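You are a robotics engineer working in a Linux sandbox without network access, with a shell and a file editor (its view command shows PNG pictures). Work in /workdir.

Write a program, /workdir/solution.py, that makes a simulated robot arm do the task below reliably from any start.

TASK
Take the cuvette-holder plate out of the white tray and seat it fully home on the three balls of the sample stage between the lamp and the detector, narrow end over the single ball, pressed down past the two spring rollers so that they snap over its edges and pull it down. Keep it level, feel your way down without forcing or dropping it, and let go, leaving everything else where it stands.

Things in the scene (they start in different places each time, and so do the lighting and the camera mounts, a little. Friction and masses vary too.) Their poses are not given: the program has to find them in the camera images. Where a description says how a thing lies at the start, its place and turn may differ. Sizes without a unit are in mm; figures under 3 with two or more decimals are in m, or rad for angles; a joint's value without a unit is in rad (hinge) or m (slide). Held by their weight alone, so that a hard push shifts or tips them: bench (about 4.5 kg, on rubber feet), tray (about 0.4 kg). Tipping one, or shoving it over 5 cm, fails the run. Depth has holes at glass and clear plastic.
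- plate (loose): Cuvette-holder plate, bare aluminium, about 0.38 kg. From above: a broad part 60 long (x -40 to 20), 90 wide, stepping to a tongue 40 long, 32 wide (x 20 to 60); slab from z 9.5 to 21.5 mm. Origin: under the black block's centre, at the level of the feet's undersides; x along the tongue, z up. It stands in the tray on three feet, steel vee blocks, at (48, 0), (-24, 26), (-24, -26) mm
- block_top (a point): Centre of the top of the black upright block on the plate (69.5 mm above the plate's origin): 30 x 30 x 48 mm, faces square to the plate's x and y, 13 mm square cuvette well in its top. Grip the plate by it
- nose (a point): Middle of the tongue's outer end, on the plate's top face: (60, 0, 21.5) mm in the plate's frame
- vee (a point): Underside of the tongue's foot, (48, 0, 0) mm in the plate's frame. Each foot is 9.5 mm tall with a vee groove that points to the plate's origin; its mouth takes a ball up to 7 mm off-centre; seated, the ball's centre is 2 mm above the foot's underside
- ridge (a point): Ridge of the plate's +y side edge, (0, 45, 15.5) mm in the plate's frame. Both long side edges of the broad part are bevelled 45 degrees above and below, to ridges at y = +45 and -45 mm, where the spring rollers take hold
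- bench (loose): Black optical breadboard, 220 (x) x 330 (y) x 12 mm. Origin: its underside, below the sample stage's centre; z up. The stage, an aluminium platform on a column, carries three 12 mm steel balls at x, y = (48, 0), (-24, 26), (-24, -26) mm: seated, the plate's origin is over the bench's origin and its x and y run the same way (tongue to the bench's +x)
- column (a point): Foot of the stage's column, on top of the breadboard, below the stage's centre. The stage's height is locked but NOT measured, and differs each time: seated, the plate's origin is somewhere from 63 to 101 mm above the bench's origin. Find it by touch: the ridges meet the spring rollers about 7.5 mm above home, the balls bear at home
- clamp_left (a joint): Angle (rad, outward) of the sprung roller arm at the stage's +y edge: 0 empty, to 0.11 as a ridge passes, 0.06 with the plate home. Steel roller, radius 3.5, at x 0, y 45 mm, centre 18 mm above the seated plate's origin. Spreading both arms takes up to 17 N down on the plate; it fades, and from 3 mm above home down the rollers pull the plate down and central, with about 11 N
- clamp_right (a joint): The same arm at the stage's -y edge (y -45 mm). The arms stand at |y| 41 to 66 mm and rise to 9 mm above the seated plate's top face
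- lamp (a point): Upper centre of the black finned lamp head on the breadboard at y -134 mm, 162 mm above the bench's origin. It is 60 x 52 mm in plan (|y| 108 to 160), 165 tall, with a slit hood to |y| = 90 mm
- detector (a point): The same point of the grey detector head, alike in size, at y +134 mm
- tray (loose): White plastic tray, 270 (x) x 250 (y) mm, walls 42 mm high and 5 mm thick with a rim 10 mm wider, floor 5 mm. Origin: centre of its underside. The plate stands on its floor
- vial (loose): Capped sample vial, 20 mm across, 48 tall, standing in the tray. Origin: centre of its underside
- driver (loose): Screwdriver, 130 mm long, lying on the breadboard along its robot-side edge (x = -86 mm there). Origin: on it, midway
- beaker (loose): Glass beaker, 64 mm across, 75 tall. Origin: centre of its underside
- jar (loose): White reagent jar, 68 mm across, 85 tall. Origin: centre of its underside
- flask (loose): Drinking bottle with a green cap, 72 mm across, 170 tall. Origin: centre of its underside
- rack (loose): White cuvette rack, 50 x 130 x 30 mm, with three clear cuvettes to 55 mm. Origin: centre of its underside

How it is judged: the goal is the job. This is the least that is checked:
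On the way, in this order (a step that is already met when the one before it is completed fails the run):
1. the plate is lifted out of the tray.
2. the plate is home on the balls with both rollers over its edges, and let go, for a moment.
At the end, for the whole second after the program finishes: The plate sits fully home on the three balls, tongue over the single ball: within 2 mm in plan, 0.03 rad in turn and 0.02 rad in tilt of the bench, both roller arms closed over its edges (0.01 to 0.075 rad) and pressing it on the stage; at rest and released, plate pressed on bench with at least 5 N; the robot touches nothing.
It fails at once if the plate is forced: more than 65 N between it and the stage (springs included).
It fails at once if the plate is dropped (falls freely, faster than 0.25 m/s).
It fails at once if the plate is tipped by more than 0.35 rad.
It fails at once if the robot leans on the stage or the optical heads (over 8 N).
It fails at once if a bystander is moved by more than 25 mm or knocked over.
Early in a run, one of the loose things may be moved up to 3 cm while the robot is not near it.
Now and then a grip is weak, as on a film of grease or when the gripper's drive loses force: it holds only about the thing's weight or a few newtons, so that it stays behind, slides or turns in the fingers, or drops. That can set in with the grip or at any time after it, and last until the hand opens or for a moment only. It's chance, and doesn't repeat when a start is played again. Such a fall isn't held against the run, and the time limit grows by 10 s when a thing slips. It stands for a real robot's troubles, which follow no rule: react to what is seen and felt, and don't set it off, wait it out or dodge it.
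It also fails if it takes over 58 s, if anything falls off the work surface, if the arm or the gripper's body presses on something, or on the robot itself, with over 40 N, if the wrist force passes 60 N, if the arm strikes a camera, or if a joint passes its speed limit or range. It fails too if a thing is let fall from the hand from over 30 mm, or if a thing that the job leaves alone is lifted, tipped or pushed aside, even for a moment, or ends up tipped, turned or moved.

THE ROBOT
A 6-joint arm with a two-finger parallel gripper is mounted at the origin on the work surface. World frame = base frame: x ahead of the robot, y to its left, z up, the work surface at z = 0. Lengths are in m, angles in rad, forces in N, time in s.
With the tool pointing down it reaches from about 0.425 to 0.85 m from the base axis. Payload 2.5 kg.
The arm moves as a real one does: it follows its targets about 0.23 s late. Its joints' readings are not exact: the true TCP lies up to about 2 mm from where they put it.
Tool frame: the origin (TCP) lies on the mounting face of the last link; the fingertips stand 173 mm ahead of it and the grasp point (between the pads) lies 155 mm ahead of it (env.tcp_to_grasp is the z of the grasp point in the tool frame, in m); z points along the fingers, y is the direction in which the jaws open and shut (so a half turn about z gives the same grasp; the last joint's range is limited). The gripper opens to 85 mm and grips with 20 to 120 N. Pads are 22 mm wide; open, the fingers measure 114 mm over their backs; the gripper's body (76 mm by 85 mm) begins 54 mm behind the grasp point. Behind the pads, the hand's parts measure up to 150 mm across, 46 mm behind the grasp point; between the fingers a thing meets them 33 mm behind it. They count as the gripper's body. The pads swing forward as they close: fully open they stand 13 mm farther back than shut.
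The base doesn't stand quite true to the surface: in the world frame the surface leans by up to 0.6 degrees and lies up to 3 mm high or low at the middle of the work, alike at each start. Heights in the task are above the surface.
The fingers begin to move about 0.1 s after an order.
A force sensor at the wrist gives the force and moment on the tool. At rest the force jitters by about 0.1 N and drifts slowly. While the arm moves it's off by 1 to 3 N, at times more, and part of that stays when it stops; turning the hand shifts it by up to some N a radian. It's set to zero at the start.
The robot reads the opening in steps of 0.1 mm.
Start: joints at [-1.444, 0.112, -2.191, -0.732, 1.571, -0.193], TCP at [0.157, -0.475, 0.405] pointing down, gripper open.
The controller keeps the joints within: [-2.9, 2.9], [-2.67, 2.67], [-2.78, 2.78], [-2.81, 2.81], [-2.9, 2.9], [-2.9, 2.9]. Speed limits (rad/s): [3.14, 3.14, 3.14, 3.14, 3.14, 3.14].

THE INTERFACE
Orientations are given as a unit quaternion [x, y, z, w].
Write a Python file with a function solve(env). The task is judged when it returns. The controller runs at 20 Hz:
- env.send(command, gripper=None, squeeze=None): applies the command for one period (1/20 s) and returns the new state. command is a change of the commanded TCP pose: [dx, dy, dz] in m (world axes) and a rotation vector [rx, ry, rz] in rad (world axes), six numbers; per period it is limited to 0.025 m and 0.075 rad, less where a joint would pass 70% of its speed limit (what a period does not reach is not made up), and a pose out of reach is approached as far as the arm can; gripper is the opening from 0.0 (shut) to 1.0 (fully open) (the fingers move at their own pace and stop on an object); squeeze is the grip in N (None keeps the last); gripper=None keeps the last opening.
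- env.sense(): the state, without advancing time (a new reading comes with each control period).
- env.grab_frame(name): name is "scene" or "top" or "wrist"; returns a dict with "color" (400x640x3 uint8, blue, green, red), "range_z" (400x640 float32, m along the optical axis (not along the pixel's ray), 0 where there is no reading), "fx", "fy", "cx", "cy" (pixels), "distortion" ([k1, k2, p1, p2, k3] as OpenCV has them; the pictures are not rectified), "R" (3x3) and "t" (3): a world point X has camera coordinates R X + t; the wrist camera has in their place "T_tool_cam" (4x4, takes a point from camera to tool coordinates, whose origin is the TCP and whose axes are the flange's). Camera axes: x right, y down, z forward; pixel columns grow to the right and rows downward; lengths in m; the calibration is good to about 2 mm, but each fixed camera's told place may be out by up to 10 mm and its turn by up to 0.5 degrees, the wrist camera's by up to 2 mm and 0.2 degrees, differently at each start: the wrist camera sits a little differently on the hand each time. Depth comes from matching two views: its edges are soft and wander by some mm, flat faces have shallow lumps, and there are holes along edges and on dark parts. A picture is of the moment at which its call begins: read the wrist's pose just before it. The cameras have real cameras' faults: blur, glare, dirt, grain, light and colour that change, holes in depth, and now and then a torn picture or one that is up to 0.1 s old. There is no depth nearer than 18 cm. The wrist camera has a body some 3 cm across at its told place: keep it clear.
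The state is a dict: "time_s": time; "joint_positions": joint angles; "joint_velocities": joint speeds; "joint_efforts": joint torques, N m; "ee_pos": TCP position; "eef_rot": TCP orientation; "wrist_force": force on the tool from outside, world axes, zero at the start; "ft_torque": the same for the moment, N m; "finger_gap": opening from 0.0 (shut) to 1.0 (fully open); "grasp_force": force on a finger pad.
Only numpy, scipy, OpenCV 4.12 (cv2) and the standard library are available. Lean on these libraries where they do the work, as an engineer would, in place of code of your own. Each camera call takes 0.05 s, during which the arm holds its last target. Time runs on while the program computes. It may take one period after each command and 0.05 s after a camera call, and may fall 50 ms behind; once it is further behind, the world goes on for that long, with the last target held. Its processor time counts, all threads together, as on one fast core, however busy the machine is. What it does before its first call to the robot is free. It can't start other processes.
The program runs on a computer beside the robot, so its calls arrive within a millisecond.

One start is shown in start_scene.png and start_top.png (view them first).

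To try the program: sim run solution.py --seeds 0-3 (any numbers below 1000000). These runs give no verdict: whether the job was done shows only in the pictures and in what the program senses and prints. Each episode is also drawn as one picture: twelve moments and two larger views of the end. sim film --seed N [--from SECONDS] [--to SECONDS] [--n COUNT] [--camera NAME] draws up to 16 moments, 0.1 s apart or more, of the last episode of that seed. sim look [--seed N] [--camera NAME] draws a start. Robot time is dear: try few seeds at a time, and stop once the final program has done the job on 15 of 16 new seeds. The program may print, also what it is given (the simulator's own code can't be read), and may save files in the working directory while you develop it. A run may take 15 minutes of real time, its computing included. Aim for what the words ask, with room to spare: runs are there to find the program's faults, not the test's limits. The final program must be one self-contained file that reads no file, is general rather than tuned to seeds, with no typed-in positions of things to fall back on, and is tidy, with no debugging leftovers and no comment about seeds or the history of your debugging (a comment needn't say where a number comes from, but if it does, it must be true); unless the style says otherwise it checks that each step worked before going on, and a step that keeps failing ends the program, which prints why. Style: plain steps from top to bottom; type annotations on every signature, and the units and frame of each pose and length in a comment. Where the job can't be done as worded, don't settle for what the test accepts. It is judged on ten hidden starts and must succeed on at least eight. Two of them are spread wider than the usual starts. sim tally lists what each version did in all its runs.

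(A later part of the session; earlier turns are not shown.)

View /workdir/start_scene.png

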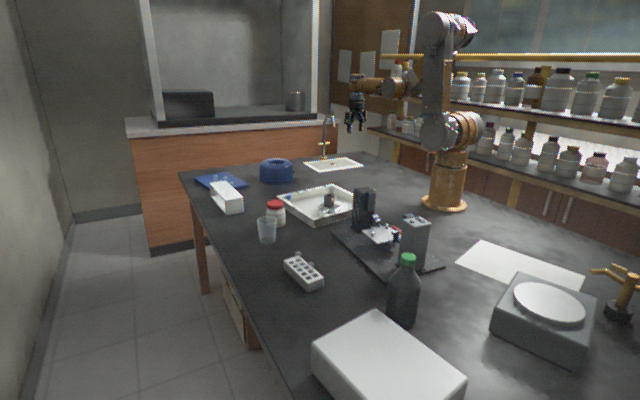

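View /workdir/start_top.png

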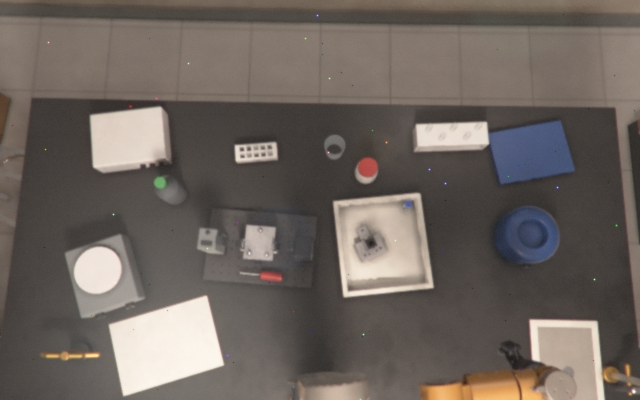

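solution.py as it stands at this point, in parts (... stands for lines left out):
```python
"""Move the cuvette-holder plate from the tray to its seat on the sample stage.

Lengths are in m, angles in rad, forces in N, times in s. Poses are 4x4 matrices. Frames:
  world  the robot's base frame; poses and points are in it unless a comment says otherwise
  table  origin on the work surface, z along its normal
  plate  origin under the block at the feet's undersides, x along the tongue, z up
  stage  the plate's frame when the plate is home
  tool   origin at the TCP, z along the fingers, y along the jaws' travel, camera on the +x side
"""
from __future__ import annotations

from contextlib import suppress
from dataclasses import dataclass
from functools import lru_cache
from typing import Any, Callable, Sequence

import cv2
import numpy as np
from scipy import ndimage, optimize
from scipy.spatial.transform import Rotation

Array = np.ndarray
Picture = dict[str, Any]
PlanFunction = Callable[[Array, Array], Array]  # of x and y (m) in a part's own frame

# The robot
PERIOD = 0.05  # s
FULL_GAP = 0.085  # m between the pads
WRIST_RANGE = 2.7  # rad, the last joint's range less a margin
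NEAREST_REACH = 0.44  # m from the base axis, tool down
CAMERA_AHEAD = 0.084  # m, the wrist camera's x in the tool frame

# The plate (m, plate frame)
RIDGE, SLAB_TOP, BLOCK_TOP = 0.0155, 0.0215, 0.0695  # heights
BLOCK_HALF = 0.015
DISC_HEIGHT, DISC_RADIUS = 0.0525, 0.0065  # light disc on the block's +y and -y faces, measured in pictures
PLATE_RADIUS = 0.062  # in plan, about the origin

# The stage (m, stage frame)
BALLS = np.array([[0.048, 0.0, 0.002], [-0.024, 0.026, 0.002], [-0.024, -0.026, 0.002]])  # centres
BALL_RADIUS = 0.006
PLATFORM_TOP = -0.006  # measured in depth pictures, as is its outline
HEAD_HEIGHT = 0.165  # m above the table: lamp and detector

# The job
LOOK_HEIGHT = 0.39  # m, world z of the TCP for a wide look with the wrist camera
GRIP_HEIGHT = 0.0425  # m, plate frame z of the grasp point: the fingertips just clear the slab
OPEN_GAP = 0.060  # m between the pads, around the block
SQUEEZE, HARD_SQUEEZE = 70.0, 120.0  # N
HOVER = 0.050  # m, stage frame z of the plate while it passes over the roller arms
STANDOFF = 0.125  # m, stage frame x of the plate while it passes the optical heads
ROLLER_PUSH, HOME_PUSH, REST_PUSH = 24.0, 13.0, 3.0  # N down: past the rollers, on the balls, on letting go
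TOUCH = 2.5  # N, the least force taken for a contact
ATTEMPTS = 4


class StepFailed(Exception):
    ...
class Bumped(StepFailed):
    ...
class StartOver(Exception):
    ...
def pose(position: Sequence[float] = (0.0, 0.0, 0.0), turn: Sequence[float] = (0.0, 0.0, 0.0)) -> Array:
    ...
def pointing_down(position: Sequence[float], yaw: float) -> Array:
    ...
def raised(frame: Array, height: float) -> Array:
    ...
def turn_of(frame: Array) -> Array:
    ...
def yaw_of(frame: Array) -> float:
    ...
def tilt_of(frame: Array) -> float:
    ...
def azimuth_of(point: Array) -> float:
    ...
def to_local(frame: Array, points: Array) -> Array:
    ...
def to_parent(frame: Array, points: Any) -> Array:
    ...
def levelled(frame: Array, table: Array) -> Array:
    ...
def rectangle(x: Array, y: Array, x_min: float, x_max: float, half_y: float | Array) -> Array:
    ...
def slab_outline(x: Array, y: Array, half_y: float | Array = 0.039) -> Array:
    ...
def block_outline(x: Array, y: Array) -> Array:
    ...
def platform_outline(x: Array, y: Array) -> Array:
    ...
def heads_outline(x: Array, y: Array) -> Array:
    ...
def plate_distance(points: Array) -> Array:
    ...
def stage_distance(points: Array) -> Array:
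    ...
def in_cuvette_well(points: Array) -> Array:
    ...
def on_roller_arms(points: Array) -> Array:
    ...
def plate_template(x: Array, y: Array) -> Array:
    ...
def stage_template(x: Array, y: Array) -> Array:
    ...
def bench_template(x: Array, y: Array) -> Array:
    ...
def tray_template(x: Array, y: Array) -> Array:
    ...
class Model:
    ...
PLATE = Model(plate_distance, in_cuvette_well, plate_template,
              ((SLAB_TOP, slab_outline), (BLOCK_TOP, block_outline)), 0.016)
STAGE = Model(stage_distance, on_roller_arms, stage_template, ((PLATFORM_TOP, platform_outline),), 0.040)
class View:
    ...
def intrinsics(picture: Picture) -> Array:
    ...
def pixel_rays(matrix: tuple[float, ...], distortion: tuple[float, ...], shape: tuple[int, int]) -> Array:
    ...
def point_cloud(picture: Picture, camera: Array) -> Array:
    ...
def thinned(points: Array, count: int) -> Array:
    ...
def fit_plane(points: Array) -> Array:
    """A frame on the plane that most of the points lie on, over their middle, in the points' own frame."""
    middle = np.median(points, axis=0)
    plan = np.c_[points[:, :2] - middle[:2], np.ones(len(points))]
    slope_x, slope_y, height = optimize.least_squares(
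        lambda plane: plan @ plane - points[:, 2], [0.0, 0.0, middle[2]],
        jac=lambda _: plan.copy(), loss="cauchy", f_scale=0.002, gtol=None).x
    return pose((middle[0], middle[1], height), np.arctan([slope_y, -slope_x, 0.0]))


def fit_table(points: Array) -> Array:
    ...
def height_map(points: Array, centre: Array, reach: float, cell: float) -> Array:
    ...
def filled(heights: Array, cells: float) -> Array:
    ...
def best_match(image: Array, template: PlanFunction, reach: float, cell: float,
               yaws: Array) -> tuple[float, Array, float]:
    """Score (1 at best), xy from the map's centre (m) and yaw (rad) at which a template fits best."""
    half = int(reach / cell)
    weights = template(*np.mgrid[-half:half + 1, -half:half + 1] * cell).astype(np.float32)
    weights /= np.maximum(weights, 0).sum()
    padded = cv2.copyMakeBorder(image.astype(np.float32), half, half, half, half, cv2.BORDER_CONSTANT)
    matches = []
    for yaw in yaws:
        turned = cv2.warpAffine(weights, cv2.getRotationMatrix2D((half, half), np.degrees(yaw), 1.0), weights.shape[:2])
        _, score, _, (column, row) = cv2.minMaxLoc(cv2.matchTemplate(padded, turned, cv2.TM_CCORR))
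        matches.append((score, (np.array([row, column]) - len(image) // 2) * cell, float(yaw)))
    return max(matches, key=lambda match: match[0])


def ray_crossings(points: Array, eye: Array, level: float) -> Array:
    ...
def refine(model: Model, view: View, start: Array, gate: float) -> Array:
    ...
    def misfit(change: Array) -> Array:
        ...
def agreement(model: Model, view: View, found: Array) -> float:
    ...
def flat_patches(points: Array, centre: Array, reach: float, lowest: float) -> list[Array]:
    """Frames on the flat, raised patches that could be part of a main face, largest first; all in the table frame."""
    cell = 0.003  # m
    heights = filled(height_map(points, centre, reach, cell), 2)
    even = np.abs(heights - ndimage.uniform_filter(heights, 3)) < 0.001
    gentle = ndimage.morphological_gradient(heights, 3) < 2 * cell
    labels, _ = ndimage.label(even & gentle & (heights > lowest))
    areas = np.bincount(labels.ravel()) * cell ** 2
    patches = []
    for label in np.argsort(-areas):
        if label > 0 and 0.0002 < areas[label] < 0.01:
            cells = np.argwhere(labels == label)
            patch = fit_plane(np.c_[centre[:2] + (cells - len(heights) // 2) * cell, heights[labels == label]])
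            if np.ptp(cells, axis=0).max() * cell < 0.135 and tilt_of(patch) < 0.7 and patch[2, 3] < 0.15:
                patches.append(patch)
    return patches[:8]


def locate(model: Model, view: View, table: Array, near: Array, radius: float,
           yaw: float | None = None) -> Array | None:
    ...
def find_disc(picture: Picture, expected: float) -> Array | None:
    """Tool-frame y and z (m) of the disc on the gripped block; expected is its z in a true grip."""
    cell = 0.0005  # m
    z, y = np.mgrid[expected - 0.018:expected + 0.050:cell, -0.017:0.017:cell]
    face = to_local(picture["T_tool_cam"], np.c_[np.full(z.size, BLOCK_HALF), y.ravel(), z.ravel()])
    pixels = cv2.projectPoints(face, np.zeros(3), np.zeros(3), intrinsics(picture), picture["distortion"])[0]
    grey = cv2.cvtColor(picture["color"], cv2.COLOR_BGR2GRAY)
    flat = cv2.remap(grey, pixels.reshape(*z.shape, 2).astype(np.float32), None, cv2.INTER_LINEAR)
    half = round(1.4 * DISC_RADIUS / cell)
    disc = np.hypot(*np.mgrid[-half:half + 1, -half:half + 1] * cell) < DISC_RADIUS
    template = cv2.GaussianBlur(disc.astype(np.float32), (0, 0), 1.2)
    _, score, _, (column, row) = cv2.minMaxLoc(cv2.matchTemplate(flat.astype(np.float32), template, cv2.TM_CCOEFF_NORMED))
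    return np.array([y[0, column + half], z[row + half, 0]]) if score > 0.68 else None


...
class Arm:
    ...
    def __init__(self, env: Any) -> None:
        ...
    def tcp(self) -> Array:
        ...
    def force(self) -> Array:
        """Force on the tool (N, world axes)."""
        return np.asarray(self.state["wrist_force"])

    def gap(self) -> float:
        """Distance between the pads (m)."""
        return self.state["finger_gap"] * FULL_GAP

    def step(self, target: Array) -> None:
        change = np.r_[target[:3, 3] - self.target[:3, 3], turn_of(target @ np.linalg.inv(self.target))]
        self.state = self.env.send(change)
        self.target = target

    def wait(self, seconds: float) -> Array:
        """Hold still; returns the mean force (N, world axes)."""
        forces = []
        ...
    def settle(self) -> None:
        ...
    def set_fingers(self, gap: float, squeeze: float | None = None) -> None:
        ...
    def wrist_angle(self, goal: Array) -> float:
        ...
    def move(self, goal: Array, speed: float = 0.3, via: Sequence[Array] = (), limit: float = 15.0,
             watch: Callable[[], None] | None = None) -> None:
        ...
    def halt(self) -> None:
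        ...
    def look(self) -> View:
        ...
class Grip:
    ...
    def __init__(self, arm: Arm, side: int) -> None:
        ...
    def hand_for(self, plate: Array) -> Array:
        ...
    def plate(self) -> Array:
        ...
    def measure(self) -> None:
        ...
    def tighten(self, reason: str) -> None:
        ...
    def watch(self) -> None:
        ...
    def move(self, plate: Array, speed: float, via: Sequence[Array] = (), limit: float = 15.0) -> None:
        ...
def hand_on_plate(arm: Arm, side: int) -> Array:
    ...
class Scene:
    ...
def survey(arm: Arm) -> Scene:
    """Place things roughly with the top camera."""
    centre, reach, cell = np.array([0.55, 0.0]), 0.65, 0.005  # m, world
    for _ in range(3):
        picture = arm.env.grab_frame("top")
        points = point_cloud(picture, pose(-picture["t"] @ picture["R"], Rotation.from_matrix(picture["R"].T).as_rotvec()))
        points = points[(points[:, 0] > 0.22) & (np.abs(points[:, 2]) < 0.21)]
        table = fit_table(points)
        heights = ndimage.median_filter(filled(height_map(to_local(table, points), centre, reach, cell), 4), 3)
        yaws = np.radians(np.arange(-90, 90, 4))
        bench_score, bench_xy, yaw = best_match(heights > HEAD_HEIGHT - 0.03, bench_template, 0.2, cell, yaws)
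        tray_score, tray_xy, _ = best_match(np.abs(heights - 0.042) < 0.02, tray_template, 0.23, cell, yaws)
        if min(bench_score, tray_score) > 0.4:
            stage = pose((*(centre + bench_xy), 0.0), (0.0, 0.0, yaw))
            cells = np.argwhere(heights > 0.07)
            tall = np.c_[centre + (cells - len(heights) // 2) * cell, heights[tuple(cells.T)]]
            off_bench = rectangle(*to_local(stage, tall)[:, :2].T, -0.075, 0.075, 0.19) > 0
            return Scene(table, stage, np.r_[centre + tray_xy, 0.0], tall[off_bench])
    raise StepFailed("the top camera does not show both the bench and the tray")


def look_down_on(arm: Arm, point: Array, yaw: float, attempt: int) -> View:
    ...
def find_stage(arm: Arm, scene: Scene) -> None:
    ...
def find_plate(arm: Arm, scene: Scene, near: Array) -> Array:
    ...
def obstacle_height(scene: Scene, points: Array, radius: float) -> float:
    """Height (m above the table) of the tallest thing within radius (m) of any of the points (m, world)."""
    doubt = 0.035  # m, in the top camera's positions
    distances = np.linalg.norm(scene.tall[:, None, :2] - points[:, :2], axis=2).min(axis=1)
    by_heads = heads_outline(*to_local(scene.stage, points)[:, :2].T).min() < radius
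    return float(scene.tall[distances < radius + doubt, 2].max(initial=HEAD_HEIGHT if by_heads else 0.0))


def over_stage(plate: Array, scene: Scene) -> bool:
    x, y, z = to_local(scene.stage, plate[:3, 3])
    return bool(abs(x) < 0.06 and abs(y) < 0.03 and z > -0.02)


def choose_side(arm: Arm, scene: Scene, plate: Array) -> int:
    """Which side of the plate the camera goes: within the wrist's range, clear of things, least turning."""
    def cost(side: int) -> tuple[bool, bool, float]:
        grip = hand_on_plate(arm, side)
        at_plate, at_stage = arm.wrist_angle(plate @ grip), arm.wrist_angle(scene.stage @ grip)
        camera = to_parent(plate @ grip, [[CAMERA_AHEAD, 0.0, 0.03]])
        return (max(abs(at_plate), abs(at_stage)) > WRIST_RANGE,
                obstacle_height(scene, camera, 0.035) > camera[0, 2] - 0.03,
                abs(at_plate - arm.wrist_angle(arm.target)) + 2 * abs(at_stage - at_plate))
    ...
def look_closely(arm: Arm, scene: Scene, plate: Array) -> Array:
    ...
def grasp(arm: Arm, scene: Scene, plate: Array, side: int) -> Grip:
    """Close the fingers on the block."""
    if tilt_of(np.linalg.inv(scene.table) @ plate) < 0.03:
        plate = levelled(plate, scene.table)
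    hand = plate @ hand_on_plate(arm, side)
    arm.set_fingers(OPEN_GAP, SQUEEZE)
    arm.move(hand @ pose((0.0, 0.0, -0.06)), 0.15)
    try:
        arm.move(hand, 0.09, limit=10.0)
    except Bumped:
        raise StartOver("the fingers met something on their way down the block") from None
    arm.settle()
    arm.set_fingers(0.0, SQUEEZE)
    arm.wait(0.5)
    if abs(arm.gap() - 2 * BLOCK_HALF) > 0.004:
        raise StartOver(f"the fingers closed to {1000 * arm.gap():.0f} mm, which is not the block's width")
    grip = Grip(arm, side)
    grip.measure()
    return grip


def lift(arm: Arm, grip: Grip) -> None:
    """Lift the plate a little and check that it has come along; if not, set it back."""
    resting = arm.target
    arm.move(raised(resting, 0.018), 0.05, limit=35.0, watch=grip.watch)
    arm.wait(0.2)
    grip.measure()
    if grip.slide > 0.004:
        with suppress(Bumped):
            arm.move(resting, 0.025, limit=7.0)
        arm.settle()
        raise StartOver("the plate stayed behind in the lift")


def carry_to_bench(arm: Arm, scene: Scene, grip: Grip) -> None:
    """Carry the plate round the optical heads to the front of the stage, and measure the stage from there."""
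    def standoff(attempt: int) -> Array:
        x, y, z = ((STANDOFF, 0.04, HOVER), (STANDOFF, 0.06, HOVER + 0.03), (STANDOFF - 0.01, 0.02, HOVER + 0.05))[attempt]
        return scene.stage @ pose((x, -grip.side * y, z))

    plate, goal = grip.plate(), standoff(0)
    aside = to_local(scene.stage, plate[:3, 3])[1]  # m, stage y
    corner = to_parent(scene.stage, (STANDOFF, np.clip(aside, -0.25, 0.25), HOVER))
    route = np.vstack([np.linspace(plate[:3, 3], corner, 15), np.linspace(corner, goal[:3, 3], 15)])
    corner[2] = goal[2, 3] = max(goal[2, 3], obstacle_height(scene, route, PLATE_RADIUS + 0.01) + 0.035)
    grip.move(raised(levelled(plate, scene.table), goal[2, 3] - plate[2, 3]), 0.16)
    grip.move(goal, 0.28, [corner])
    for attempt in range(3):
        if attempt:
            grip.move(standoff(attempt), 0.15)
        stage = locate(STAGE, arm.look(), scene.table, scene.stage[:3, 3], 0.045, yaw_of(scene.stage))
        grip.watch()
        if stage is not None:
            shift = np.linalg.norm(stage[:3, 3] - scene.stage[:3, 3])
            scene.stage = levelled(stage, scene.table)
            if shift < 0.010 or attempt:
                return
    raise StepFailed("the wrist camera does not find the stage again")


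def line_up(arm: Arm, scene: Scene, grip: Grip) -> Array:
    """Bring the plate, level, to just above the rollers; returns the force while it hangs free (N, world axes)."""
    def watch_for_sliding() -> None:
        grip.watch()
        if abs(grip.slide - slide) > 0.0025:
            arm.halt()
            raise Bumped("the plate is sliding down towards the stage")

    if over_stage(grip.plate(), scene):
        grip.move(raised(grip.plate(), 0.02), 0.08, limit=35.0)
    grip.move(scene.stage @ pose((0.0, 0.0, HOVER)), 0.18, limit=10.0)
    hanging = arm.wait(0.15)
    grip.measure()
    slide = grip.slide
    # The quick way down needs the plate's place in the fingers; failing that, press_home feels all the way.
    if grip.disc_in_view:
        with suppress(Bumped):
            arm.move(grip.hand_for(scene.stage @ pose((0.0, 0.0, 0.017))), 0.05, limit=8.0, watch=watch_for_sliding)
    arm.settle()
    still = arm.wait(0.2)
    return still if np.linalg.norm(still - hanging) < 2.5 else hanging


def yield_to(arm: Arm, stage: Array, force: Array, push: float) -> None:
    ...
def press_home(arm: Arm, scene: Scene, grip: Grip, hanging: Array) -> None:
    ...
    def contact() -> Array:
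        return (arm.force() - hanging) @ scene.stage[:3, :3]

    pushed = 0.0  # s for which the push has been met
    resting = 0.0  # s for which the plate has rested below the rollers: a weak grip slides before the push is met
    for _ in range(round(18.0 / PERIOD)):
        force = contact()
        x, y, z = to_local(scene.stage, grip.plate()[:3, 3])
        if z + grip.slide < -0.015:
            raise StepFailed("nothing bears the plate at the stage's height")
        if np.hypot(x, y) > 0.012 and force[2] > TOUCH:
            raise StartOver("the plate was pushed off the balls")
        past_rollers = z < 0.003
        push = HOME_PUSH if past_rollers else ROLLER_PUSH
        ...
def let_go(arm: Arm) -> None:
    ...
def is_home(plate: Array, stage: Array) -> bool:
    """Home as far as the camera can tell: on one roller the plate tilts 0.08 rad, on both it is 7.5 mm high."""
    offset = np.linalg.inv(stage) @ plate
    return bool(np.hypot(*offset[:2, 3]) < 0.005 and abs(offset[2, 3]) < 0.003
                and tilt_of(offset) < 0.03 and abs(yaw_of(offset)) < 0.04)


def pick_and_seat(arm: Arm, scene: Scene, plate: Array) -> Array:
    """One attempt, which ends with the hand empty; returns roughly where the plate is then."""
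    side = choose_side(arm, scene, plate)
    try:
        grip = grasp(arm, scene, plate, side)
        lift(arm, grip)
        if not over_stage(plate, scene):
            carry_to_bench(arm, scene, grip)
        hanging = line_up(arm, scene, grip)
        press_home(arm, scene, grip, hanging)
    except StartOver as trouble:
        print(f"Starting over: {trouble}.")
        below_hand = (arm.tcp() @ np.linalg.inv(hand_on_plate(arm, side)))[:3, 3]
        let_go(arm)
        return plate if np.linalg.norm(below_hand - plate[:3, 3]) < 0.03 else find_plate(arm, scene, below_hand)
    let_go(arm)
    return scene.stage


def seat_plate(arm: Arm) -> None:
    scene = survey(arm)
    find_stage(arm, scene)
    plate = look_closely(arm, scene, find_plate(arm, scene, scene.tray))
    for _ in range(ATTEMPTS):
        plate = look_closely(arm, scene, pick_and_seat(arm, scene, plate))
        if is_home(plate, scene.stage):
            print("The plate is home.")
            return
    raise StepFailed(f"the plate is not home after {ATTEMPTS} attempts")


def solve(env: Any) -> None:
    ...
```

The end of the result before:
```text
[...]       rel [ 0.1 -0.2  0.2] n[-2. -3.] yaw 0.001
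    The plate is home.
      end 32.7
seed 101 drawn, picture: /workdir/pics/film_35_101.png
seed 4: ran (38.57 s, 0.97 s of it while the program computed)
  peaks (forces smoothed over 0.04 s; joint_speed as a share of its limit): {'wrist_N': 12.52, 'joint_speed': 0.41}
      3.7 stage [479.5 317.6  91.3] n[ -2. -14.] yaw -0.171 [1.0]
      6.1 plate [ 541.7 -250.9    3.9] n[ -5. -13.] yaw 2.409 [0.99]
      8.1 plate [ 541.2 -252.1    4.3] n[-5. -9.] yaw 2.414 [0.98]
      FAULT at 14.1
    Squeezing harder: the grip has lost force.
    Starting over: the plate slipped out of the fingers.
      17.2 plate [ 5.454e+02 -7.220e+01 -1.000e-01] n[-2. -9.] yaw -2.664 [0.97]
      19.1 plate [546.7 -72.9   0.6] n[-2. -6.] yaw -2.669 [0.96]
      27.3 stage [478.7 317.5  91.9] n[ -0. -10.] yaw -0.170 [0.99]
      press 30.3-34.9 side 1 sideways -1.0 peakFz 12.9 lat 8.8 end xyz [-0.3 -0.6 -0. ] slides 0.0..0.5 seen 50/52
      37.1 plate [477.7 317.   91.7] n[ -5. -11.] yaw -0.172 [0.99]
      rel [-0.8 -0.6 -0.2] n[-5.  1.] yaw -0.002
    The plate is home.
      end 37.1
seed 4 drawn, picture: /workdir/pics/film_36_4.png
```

```bash
cd /workdir; python3 - <<'E'
s=open('solution.py').read()
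def rep(a,b):
    global s
    assert s.count(a)==1,a
    s=s.replace(a,b)
rep("from functools import lru_cache\n","from functools import lru_cache\nfrom operator import itemgetter\n")
rep("key=lambda match: match[0])","key=itemgetter(0))")
rep('''    slope_x, slope_y, height = optimize.least_squares(
        lambda plane: plan @ plane - points[:, 2], [0.0, 0.0, middle[2]],
        jac=lambda _: plan.copy(), loss="cauchy", f_scale=0.002, gtol=None).x
''','''
    def misfit(plane: Array) -> Array:
        return plan @ plane - points[:, 2]

    slope_x, slope_y, height = optimize.least_squares(misfit, [0.0, 0.0, middle[2]],
                                                      loss="cauchy", f_scale=0.002, gtol=None).x
''')
rep('''Poses are 4x4 matrices. Frames:
  world  the robot's base frame; poses and points are in it unless a comment says otherwise
''','''Poses are 4x4 matrices. Frames:
  world  the robot's base frame; poses and points are in it unless a comment says otherwise
''')
rep('''    _, score, _, (column, row) = cv2.minMaxLoc(cv2.matchTemplate(flat.astype(np.float32), template, cv2.TM_CCOEFF_NORMED))
''','''    scores = cv2.matchTemplate(flat.astype(np.float32), template, cv2.TM_CCOEFF_NORMED)
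    _, score, _, (column, row) = cv2.minMaxLoc(scores)
''')
rep('''        points = point_cloud(picture, pose(-picture["t"] @ picture["R"], Rotation.from_matrix(picture["R"].T).as_rotvec()))
        points = points[(points[:, 0] > 0.22) & (np.abs(points[:, 2]) < 0.21)]
''','''        points = point_cloud(picture, pose(-picture["t"] @ picture["R"], turn_of(picture["R"].T)))
        points = points[(points[:, 0] > 0.22) & (np.abs(points[:, 2]) < 0.21)]  # m, world: without robot and floor
''')
rep('''        x, y, z = ((STANDOFF, 0.04, HOVER), (STANDOFF, 0.06, HOVER + 0.03), (STANDOFF - 0.01, 0.02, HOVER + 0.05))[attempt]
        return scene.stage @ pose((x, -grip.side * y, z))
''','''        """A pose for the plate that leaves the camera a clear view of the stage."""
        across, higher = ((0.04, 0.0), (0.06, 0.03), (0.02, 0.05))[attempt]  # m, stage y and z
        return scene.stage @ pose((STANDOFF, -grip.side * across, HOVER + higher))
''')
rep('''    corner = to_parent(scene.stage, (STANDOFF, np.clip(aside, -0.25, 0.25), HOVER))
''','''    corner = to_parent(scene.stage, (STANDOFF, np.clip(aside, -0.25, 0.25), HOVER))  # m, world: outside the heads
''')
rep('''            shift = np.linalg.norm(stage[:3, 3] - scene.stage[:3, 3])
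''','''            shift = np.linalg.norm(stage[:3, 3] - scene.stage[:3, 3])  # m; a moved bench gets a second look
''')
rep('''def over_stage(plate: Array, scene: Scene) -> bool:
    x, y, z = to_local(scene.stage, plate[:3, 3])
''','''def over_stage(plate: Array, scene: Scene) -> bool:
    """Whether a plate at this pose is on or above the stage, between the heads."""
    x, y, z = to_local(scene.stage, plate[:3, 3])  # m, stage frame
''')
rep('''        x, y, z = to_local(scene.stage, grip.plate()[:3, 3])
        if z +''','''        x, y, z = to_local(scene.stage, grip.plate()[:3, 3])  # m, stage frame
        if z +''')
rep("    offset = np.linalg.inv(stage) @ plate\n","    offset = np.linalg.inv(stage) @ plate  # the plate's pose in the stage frame\n")
rep("    slide = grip.slide\n","    slide = grip.slide  # m, tool z\n")
rep("    hand = plate @ hand_on_plate(arm, side)\n","    hand = plate @ hand_on_plate(arm, side)  # TCP pose; it comes in from 0.06 m back along tool z\n")
rep("    resting = arm.target\n","    resting = arm.target  # TCP pose; the trial lift is 0.018 m along world z\n")
rep("        camera = to_parent(plate @ grip, [[CAMERA_AHEAD, 0.0, 0.03]])\n","        camera = to_parent(plate @ grip, [CAMERA_PLACE])  # m, world\n")
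rep("CAMERA_AHEAD = 0.084  # m, the wrist camera's x in the tool frame","CAMERA_PLACE = (0.084, 0.013, 0.031)  # m, tool frame: the wrist camera, for clearances")
rep("        below_hand = (arm.tcp() @ np.linalg.inv(hand_on_plate(arm, side)))[:3, 3]\n","        below_hand = (arm.tcp() @ np.linalg.inv(hand_on_plate(arm, side)))[:3, 3]  # m, world\n")
rep("arm.move(grip.hand_for(scene.stage @ pose((0.0, 0.0, 0.017))), 0.05,","arm.move(grip.hand_for(scene.stage @ pose((0.0, 0.0, FEEL_FROM))), 0.05,")
rep("STANDOFF = 0.125","FEEL_FROM = 0.017  # m, stage frame z of the plate from which it is lowered by touch\nSTANDOFF = 0.125")
rep("        past_rollers = z < 0.003\n","        past_rollers = z < PULL_IN\n")
rep("HEAD_HEIGHT = 0.165","PULL_IN = 0.003  # z of the plate below which the rollers pull it down\nHEAD_HEIGHT = 0.165")
rep('''    def watch_for_sliding() -> None:''','''    def watch_for_sliding() -> None:''')
rep('''            if np.ptp(cells, axis=0).max() * cell < 0.135 and tilt_of(patch) < 0.7 and patch[2, 3] < 0.15:
''','''            extent = np.ptp(cells, axis=0).max() * cell  # m
            if extent < 0.135 and tilt_of(patch) < 0.7 and patch[2, 3] < HEAD_HEIGHT - 0.015:
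''')
rep('''def seat_plate(arm: Arm) -> None:
''','''def seat_plate(arm: Arm) -> None:
    """The whole job; the plate's pose is seen afresh before each attempt and after it."""
''')
rep('''    def step(self, target: Array) -> None:
''','''    def step(self, target: Array) -> None:
        """Command a TCP pose for one period."""
''')
open('solution.py','w').write(s)
E
awk 'length>120{print FILENAME": "FNR": "length}' solution.py; grep -n lambda solution.py; wc -l solution.py; sed -n '/^# -* moving/,$p' solution.py
```

```text
842 solution.py
# ---------------------------------------------------------------- moving

class Arm:
    """Keeps the commanded TCP pose (world) and the latest state."""

    def __init__(self, env: Any) -> None:
        self.env = env
        self.state = env.sense()
        self.target = self.tcp()

    def tcp(self) -> Array:
        """The measured TCP pose."""
        return pose(self.state["ee_pos"], Rotation.from_quat(self.state["eef_rot"]).as_rotvec())

    def force(self) -> Array:
        """Force on the tool (N, world axes)."""
        return np.asarray(self.state["wrist_force"])

    def gap(self) -> float:
        """Distance between the pads (m)."""
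        return self.state["finger_gap"] * FULL_GAP

    def step(self, target: Array) -> None:
        """Command a TCP pose for one period."""
        change = np.r_[target[:3, 3] - self.target[:3, 3], turn_of(target @ np.linalg.inv(self.target))]
        self.state = self.env.send(change)
        self.target = target

    def wait(self, seconds: float) -> Array:
        """Hold still; returns the mean force (N, world axes)."""
        forces = []
        for _ in range(round(seconds / PERIOD)):
            self.step(self.target)
            forces.append(self.force())
        return np.mean(forces, axis=0)

    def settle(self) -> None:
        """Wait until the arm has caught up with its target."""
        self.wait(0.2)
        for _ in range(20):
            if np.max(np.abs(self.state["joint_velocities"])) < 0.015:
                return
            self.wait(PERIOD)

    def set_fingers(self, gap: float, squeeze: float | None = None) -> None:
        """Order a gap (m) and a squeeze (N), without waiting for the fingers."""
        self.state = self.env.send(np.zeros(6), gripper=gap / FULL_GAP, squeeze=squeeze)

    def wrist_angle(self, goal: Array) -> float:
        """The last joint's angle (rad) at a tool-down pose, to within about 0.05."""
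        here = self.tcp()
        angle = (self.state["joint_positions"][5] + azimuth_of(goal[:3, 3]) - azimuth_of(here[:3, 3])
                 - yaw_of(goal) + yaw_of(here))
        return float((angle + np.pi) % (2 * np.pi) - np.pi)

    def move(self, goal: Array, speed: float = 0.3, via: Sequence[Array] = (), limit: float = 15.0,
             watch: Callable[[], None] | None = None) -> None:
        """Go to a TCP pose at speed (m/s) through the via points (m, world), calling watch each period.

        Stops and fails if the force changes by more than limit (N).
        """
        start, resting = self.target, self.force()
        corners = np.array([start[:3, 3], *via, goal[:3, 3]])
        along = np.r_[0.0, np.cumsum(np.linalg.norm(np.diff(corners, axis=0), axis=1) + 1e-9)]
        # Turn the way that keeps the last joint in its range, even if that is the long way round.
        twist = azimuth_of(corners[-1]) - azimuth_of(corners[0]) + self.wrist_angle(start) - self.wrist_angle(goal)
        swing = turn_of(np.linalg.inv(pose(turn=(0.0, 0.0, twist)) @ start) @ goal)
        seconds = max(along[-1] / speed, (abs(twist) + np.linalg.norm(swing)) / 1.35)
        steps, ramp = int(seconds / PERIOD) + 1, 6
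        for share in np.cumsum(np.convolve(np.ones(steps) / steps, np.ones(ramp) / ramp)):
            target = pose(turn=(0.0, 0.0, twist * share)) @ start @ pose(turn=swing * share)
            target[:3, 3] = [np.interp(share * along[-1], along, axis) for axis in corners.T]
            self.step(target)
            if np.linalg.norm(self.force() - resting) > limit:
                self.halt()
                raise Bumped("the hand met something on its way")
            if watch:
                watch()

    def halt(self) -> None:
        """Draw the target back to where the arm is, so that it does not run on."""
        here = self.tcp()[:3, 3]
        while (distance := np.linalg.norm(here - self.target[:3, 3])) > 1e-6:
            self.step(pose((here - self.target[:3, 3]) * min(1.0, 0.02 / distance)) @ self.target)

    def look(self) -> View:
        """Come to rest and merge two depth pictures from the wrist camera."""
        self.settle()
        clouds = []
        for _ in range(2):
            self.state = self.env.sense()
            picture = self.env.grab_frame("wrist")
            camera = self.tcp() @ picture["T_tool_cam"]
            clouds.append(point_cloud(picture, camera))
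        # The controller does not make up for what it could not reach, so take the pose it has come to.
        self.wait(0.1)
        if np.abs(self.tcp() - self.target).max() > 0.003:
            self.wait(0.3)
            self.target = self.tcp()
        return View(np.vstack(clouds), camera[:3, 3])


class Grip:
    """The plate in the hand: where it sits there, and whether it stays."""

    def __init__(self, arm: Arm, side: int) -> None:
        self.arm = arm
        self.side = side  # the camera is on the plate's +y (1) or -y (-1) side
        self.true_grip = hand_on_plate(arm, side)
        self.disc_expected = self.true_grip[2, 3] - DISC_HEIGHT  # m, tool z
        self.disc_at_first: Array | None = None  # m, tool y and z
        self.disc_in_view = False
        self.sideways = 0.0  # m, tool y: the jaws centre the block, so this is the camera's own error
        self.slide = 0.0  # m, tool z: how far the plate has slid out of the fingers
        self.next_picture = 0.0  # s
        self.tightened = False

    def hand_for(self, plate: Array) -> Array:
        """The TCP pose that puts the plate at a pose, as the wrist camera would see it."""
        return plate @ self.true_grip @ pose((0.0, -self.sideways, -self.slide))

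    def plate(self) -> Array:
        """The plate's present pose."""
        return self.arm.tcp() @ np.linalg.inv(self.hand_for(np.eye(4)))

    def measure(self) -> None:
        """Find the plate's place in the fingers, and squeeze harder if it has slid."""
        disc = find_disc(self.arm.env.grab_frame("wrist"), self.disc_expected)
        self.next_picture = self.arm.state["time_s"] + 0.3
        if disc is not None and self.disc_at_first is None and abs(disc[1] - self.disc_expected) < 0.006:
            self.disc_at_first, self.sideways = disc, float(np.clip(disc[0], -0.004, 0.004))
        self.disc_in_view = (disc is not None and self.disc_at_first is not None
                             and abs(disc[0] - self.disc_at_first[0]) < 0.003)
        if self.disc_in_view:
            self.slide = disc[1] - self.disc_at_first[1]
        if abs(self.slide) > 0.0025:
            self.tighten("the plate is sliding in the fingers")

    def tighten(self, reason: str) -> None:
        if not self.tightened:
            print(f"Squeezing harder: {reason}.")
            self.tightened = True
            self.arm.set_fingers(0.0, HARD_SQUEEZE)

    def watch(self) -> None:
        """To be called each period while the plate is held."""
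        if self.arm.gap() < 1.5 * BLOCK_HALF:
            self.arm.halt()
            raise StartOver("the plate slipped out of the fingers")
        if self.arm.state["grasp_force"] < 0.4 * SQUEEZE:
            self.tighten("the grip has lost force")
        if self.arm.state["time_s"] >= self.next_picture:
            self.measure()

    def move(self, plate: Array, speed: float, via: Sequence[Array] = (), limit: float = 15.0) -> None:
        """Carry the plate to a pose, its origin passing through the via points (m, world)."""
        goal = self.hand_for(plate)
        self.arm.move(goal, speed, [point + goal[:3, 3] - plate[:3, 3] for point in via], limit, self.watch)


def hand_on_plate(arm: Arm, side: int) -> Array:
    """The gripping TCP pose in the plate's frame: jaws along x, clear of the roller arms and the hoods."""
    return pointing_down((0.0, 0.0, GRIP_HEIGHT + arm.env.tcp_to_grasp), side * np.pi / 2)


# ---------------------------------------------------------------- the steps

@dataclass
class Scene:
    table: Array  # pose
    stage: Array  # pose
    tray: Array  # centre (m, world)
    tall: Array  # Nx3 (m, world): tops of whatever stands higher than the tray, apart from the bench


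def survey(arm: Arm) -> Scene:
    """Place things roughly with the top camera."""
    centre, reach, cell = np.array([0.55, 0.0]), 0.65, 0.005  # m, world
    for _ in range(3):
        picture = arm.env.grab_frame("top")
        points = point_cloud(picture, pose(-picture["t"] @ picture["R"], turn_of(picture["R"].T)))
        points = points[(points[:, 0] > 0.22) & (np.abs(points[:, 2]) < 0.21)]  # m, world: without robot and floor
        table = fit_table(points)
        heights = ndimage.median_filter(filled(height_map(to_local(table, points), centre, reach, cell), 4), 3)
        yaws = np.radians(np.arange(-90, 90, 4))
        bench_score, bench_xy, yaw = best_match(heights > HEAD_HEIGHT - 0.03, bench_template, 0.2, cell, yaws)
        tray_score, tray_xy, _ = best_match(np.abs(heights - 0.042) < 0.02, tray_template, 0.23, cell, yaws)
        if min(bench_score, tray_score) > 0.4:
            stage = pose((*(centre + bench_xy), 0.0), (0.0, 0.0, yaw))
            cells = np.argwhere(heights > 0.07)
            tall = np.c_[centre + (cells - len(heights) // 2) * cell, heights[tuple(cells.T)]]
            off_bench = rectangle(*to_local(stage, tall)[:, :2].T, -0.075, 0.075, 0.19) > 0
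            return Scene(table, stage, np.r_[centre + tray_xy, 0.0], tall[off_bench])
    raise StepFailed("the top camera does not show both the bench and the tray")


def look_down_on(arm: Arm, point: Array, yaw: float, attempt: int) -> View:
    """A wide wrist view of a point (m, world); each attempt is from another place, to move glare and holes."""
    back, aside = ((0.04, 0.0), (-0.02, 0.03), (0.10, -0.03))[attempt]  # m, tool frame
    goal = pointing_down((point[0], point[1], LOOK_HEIGHT), yaw) @ pose((-back, aside, 0.0))
    goal[:2, 3] *= max(1.0, NEAREST_REACH / np.linalg.norm(goal[:2, 3]))
    if arm.target[2, 3] < LOOK_HEIGHT - 0.01:
        arm.move(raised(arm.target, LOOK_HEIGHT - arm.target[2, 3]), 0.25)
    midway = (arm.target[:3, 3] + goal[:3, 3]) / 2
    midway[:2] *= max(1.0, NEAREST_REACH / np.linalg.norm(midway[:2]))
    arm.move(goal, 0.42, [midway])
    return arm.look()


def find_stage(arm: Arm, scene: Scene) -> None:
    """Measure the table and the stage with the wrist camera."""
    for attempt in range(3):
        view = look_down_on(arm, scene.stage[:3, 3], yaw_of(scene.stage), attempt)
        off_bench = rectangle(*to_local(scene.stage, view.points)[:, :2].T, -0.11, 0.11, 0.165) > 0.03
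        scene.table = fit_table(view.points[off_bench])
        stage = locate(STAGE, view, scene.table, scene.stage[:3, 3], 0.06)
        if stage is not None:
            scene.stage = levelled(stage, scene.table)
            return
    raise StepFailed("the wrist camera does not find the stage")


def find_plate(arm: Arm, scene: Scene, near: Array) -> Array:
    """The plate's pose, from a wide look around a point (m, world)."""
    yaw = yaw_of(arm.target) + azimuth_of(near) - azimuth_of(arm.target[:3, 3])  # leaves the last joint as it is
    for attempt in range(3):
        plate = locate(PLATE, look_down_on(arm, near, yaw, attempt), scene.table, near, 0.16)
        if plate is not None:
            return plate
    raise StepFailed("the wrist camera does not find the plate standing on its feet")


def obstacle_height(scene: Scene, points: Array, radius: float) -> float:
    """Height (m above the table) of the tallest thing within radius (m) of any of the points (m, world)."""
    doubt = 0.035  # m, in the top camera's positions
    distances = np.linalg.norm(scene.tall[:, None, :2] - points[:, :2], axis=2).min(axis=1)
    by_heads = heads_outline(*to_local(scene.stage, points)[:, :2].T).min() < radius
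    return float(scene.tall[distances < radius + doubt, 2].max(initial=HEAD_HEIGHT if by_heads else 0.0))


def over_stage(plate: Array, scene: Scene) -> bool:
    """Whether a plate at this pose is on or above the stage, between the heads."""
    x, y, z = to_local(scene.stage, plate[:3, 3])  # m, stage frame
    return bool(abs(x) < 0.06 and abs(y) < 0.03 and z > -0.02)


def choose_side(arm: Arm, scene: Scene, plate: Array) -> int:
    """Which side of the plate the camera goes: within the wrist's range, clear of things, least turning."""
    def cost(side: int) -> tuple[bool, bool, float]:
        grip = hand_on_plate(arm, side)
        at_plate, at_stage = arm.wrist_angle(plate @ grip), arm.wrist_angle(scene.stage @ grip)
        camera = to_parent(plate @ grip, [CAMERA_PLACE])  # m, world
        return (max(abs(at_plate), abs(at_stage)) > WRIST_RANGE,
                obstacle_height(scene, camera, 0.035) > camera[0, 2] - 0.03,
                abs(at_plate - arm.wrist_angle(arm.target)) + 2 * abs(at_stage - at_plate))
    return min((1, -1), key=cost)


def look_closely(arm: Arm, scene: Scene, plate: Array) -> Array:
    """The plate's pose, seen from just above where it should be, with the hand turned as for gripping it."""
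    gripping = levelled(plate, scene.table) @ hand_on_plate(arm, choose_side(arm, scene, plate))
    for back, height in ((0.02, 0.095), (0.0, 0.125)):  # m, from the gripping pose
        goal = raised(gripping, height) @ pose((-back, 0.0, 0.0))
        arm.move(goal, 0.25, [np.r_[goal[:2, 3], max(goal[2, 3], arm.target[2, 3])]])
        found = locate(PLATE, arm.look(), scene.table, plate[:3, 3], 0.045, yaw_of(plate))
        if found is not None:
            return found
    return find_plate(arm, scene, plate[:3, 3])


def grasp(arm: Arm, scene: Scene, plate: Array, side: int) -> Grip:
    """Close the fingers on the block."""
    if tilt_of(np.linalg.inv(scene.table) @ plate) < 0.03:
        plate = levelled(plate, scene.table)
    hand = plate @ hand_on_plate(arm, side)  # TCP pose; it comes in from 0.06 m back along tool z
    arm.set_fingers(OPEN_GAP, SQUEEZE)
    arm.move(hand @ pose((0.0, 0.0, -0.06)), 0.15)
    try:
        arm.move(hand, 0.09, limit=10.0)
    except Bumped:
        raise StartOver("the fingers met something on their way down the block") from None
    arm.settle()
    arm.set_fingers(0.0, SQUEEZE)
    arm.wait(0.5)
    if abs(arm.gap() - 2 * BLOCK_HALF) > 0.004:
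        raise StartOver(f"the fingers closed to {1000 * arm.gap():.0f} mm, which is not the block's width")
    grip = Grip(arm, side)
    grip.measure()
    return grip


def lift(arm: Arm, grip: Grip) -> None:
    """Lift the plate a little and check that it has come along; if not, set it back."""
    resting = arm.target  # TCP pose; the trial lift is 0.018 m along world z
    arm.move(raised(resting, 0.018), 0.05, limit=35.0, watch=grip.watch)
    arm.wait(0.2)
    grip.measure()
    if grip.slide > 0.004:
        with suppress(Bumped):
            arm.move(resting, 0.025, limit=7.0)
        arm.settle()
        raise StartOver("the plate stayed behind in the lift")


def carry_to_bench(arm: Arm, scene: Scene, grip: Grip) -> None:
    """Carry the plate round the optical heads to the front of the stage, and measure the stage from there."""
    def standoff(attempt: int) -> Array:
        """A pose for the plate that leaves the camera a clear view of the stage."""
        across, higher = ((0.04, 0.0), (0.06, 0.03), (0.02, 0.05))[attempt]  # m, stage y and z
        return scene.stage @ pose((STANDOFF, -grip.side * across, HOVER + higher))

    plate, goal = grip.plate(), standoff(0)
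    aside = to_local(scene.stage, plate[:3, 3])[1]  # m, stage y
    corner = to_parent(scene.stage, (STANDOFF, np.clip(aside, -0.25, 0.25), HOVER))  # m, world: outside the heads
    route = np.vstack([np.linspace(plate[:3, 3], corner, 15), np.linspace(corner, goal[:3, 3], 15)])
    corner[2] = goal[2, 3] = max(goal[2, 3], obstacle_height(scene, route, PLATE_RADIUS + 0.01) + 0.035)
    grip.move(raised(levelled(plate, scene.table), goal[2, 3] - plate[2, 3]), 0.16)
    grip.move(goal, 0.28, [corner])
    for attempt in range(3):
        if attempt:
            grip.move(standoff(attempt), 0.15)
        stage = locate(STAGE, arm.look(), scene.table, scene.stage[:3, 3], 0.045, yaw_of(scene.stage))
        grip.watch()
        if stage is not None:
            shift = np.linalg.norm(stage[:3, 3] - scene.stage[:3, 3])  # m; a moved bench gets a second look
            scene.stage = levelled(stage, scene.table)
            if shift < 0.010 or attempt:
                return
    raise StepFailed("the wrist camera does not find the stage again")


def line_up(arm: Arm, scene: Scene, grip: Grip) -> Array:
    """Bring the plate, level, to just above the rollers; returns the force while it hangs free (N, world axes)."""
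    def watch_for_sliding() -> None:
        grip.watch()
        if abs(grip.slide - slide) > 0.0025:
            arm.halt()
            raise Bumped("the plate is sliding down towards the stage")

    if over_stage(grip.plate(), scene):
        grip.move(raised(grip.plate(), 0.02), 0.08, limit=35.0)
    grip.move(scene.stage @ pose((0.0, 0.0, HOVER)), 0.18, limit=10.0)
    hanging = arm.wait(0.15)
    grip.measure()
    slide = grip.slide  # m, tool z
    # The quick way down needs the plate's place in the fingers; failing that, press_home feels all the way.
    if grip.disc_in_view:
        with suppress(Bumped):
            arm.move(grip.hand_for(scene.stage @ pose((0.0, 0.0, FEEL_FROM))), 0.05, limit=8.0, watch=watch_for_sliding)
    arm.settle()
    still = arm.wait(0.2)
    return still if np.linalg.norm(still - hanging) < 2.5 else hanging


def yield_to(arm: Arm, stage: Array, force: Array, push: float) -> None:
    """One period of force control: give way sideways, and press down with push (N); force is in stage axes."""
    sideways = np.sign(force[:2]) * np.maximum(np.abs(force[:2]) - 0.8, 0.0) * (np.linalg.norm(force) > TOUCH)
    velocity = np.r_[np.clip(0.0008 * sideways, -0.005, 0.005), 0.0003 * (force[2] - push)]  # m/s, stage axes
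    arm.step(pose(stage[:3, :3] @ velocity * PERIOD) @ arm.target)


def press_home(arm: Arm, scene: Scene, grip: Grip, hanging: Array) -> None:
    """Feel down past the rollers until the balls bear, then ease off; hanging is the force without contact (N)."""
    def contact() -> Array:
        return (arm.force() - hanging) @ scene.stage[:3, :3]

    pushed = 0.0  # s for which the push has been met
    resting = 0.0  # s for which the plate has rested below the rollers: a weak grip slides before the push is met
    for _ in range(round(18.0 / PERIOD)):
        force = contact()
        x, y, z = to_local(scene.stage, grip.plate()[:3, 3])  # m, stage frame
        if z + grip.slide < -0.015:
            raise StepFailed("nothing bears the plate at the stage's height")
        if np.hypot(x, y) > 0.012 and force[2] > TOUCH:
            raise StartOver("the plate was pushed off the balls")
        past_rollers = z < PULL_IN
        push = HOME_PUSH if past_rollers else ROLLER_PUSH
        pushed = pushed + PERIOD if force[2] > push - 3.0 else 0.0
        resting = resting + PERIOD if past_rollers and force[2] > TOUCH else 0.0
        if pushed > (0.25 if past_rollers else 1.0) or resting > 2.0:
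            break
        yield_to(arm, scene.stage, force, push)
        grip.watch()
    else:
        raise StepFailed("the plate does not come to rest on the stage")
    for _ in range(round(0.4 / PERIOD)):
        yield_to(arm, scene.stage, contact(), REST_PUSH)


def let_go(arm: Arm) -> None:
    """Open the fingers and draw them back off the block."""
    arm.set_fingers(OPEN_GAP, SQUEEZE)
    for _ in range(round(2.0 / PERIOD)):
        arm.wait(PERIOD)
        if arm.gap() > OPEN_GAP - 0.003:
            arm.move(arm.target @ pose((0.0, 0.0, -0.055)), 0.15)
            return
    raise StepFailed("the fingers do not open")


def is_home(plate: Array, stage: Array) -> bool:
    """Home as far as the camera can tell: on one roller the plate tilts 0.08 rad, on both it is 7.5 mm high."""
    offset = np.linalg.inv(stage) @ plate  # the plate's pose in the stage frame
    return bool(np.hypot(*offset[:2, 3]) < 0.005 and abs(offset[2, 3]) < 0.003
                and tilt_of(offset) < 0.03 and abs(yaw_of(offset)) < 0.04)


def pick_and_seat(arm: Arm, scene: Scene, plate: Array) -> Array:
    """One attempt, which ends with the hand empty; returns roughly where the plate is then."""
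    side = choose_side(arm, scene, plate)
    try:
        grip = grasp(arm, scene, plate, side)
        lift(arm, grip)
        if not over_stage(plate, scene):
            carry_to_bench(arm, scene, grip)
        hanging = line_up(arm, scene, grip)
        press_home(arm, scene, grip, hanging)
    except StartOver as trouble:
        print(f"Starting over: {trouble}.")
        below_hand = (arm.tcp() @ np.linalg.inv(hand_on_plate(arm, side)))[:3, 3]  # m, world
        let_go(arm)
        return plate if np.linalg.norm(below_hand - plate[:3, 3]) < 0.03 else find_plate(arm, scene, below_hand)
    let_go(arm)
    return scene.stage


def seat_plate(arm: Arm) -> None:
    """The whole job; the plate's pose is seen afresh before each attempt and after it."""
    scene = survey(arm)
    find_stage(arm, scene)
    plate = look_closely(arm, scene, find_plate(arm, scene, scene.tray))
    for _ in range(ATTEMPTS):
        plate = look_closely(arm, scene, pick_and_seat(arm, scene, plate))
        if is_home(plate, scene.stage):
            print("The plate is home.")
            return
    raise StepFailed(f"the plate is not home after {ATTEMPTS} attempts")


def solve(env: Any) -> None:
    cv2.setNumThreads(1)
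    try:
        seat_plate(Arm(env))
    except StepFailed as failure:
        print(f"Stopped: {failure}.")
```

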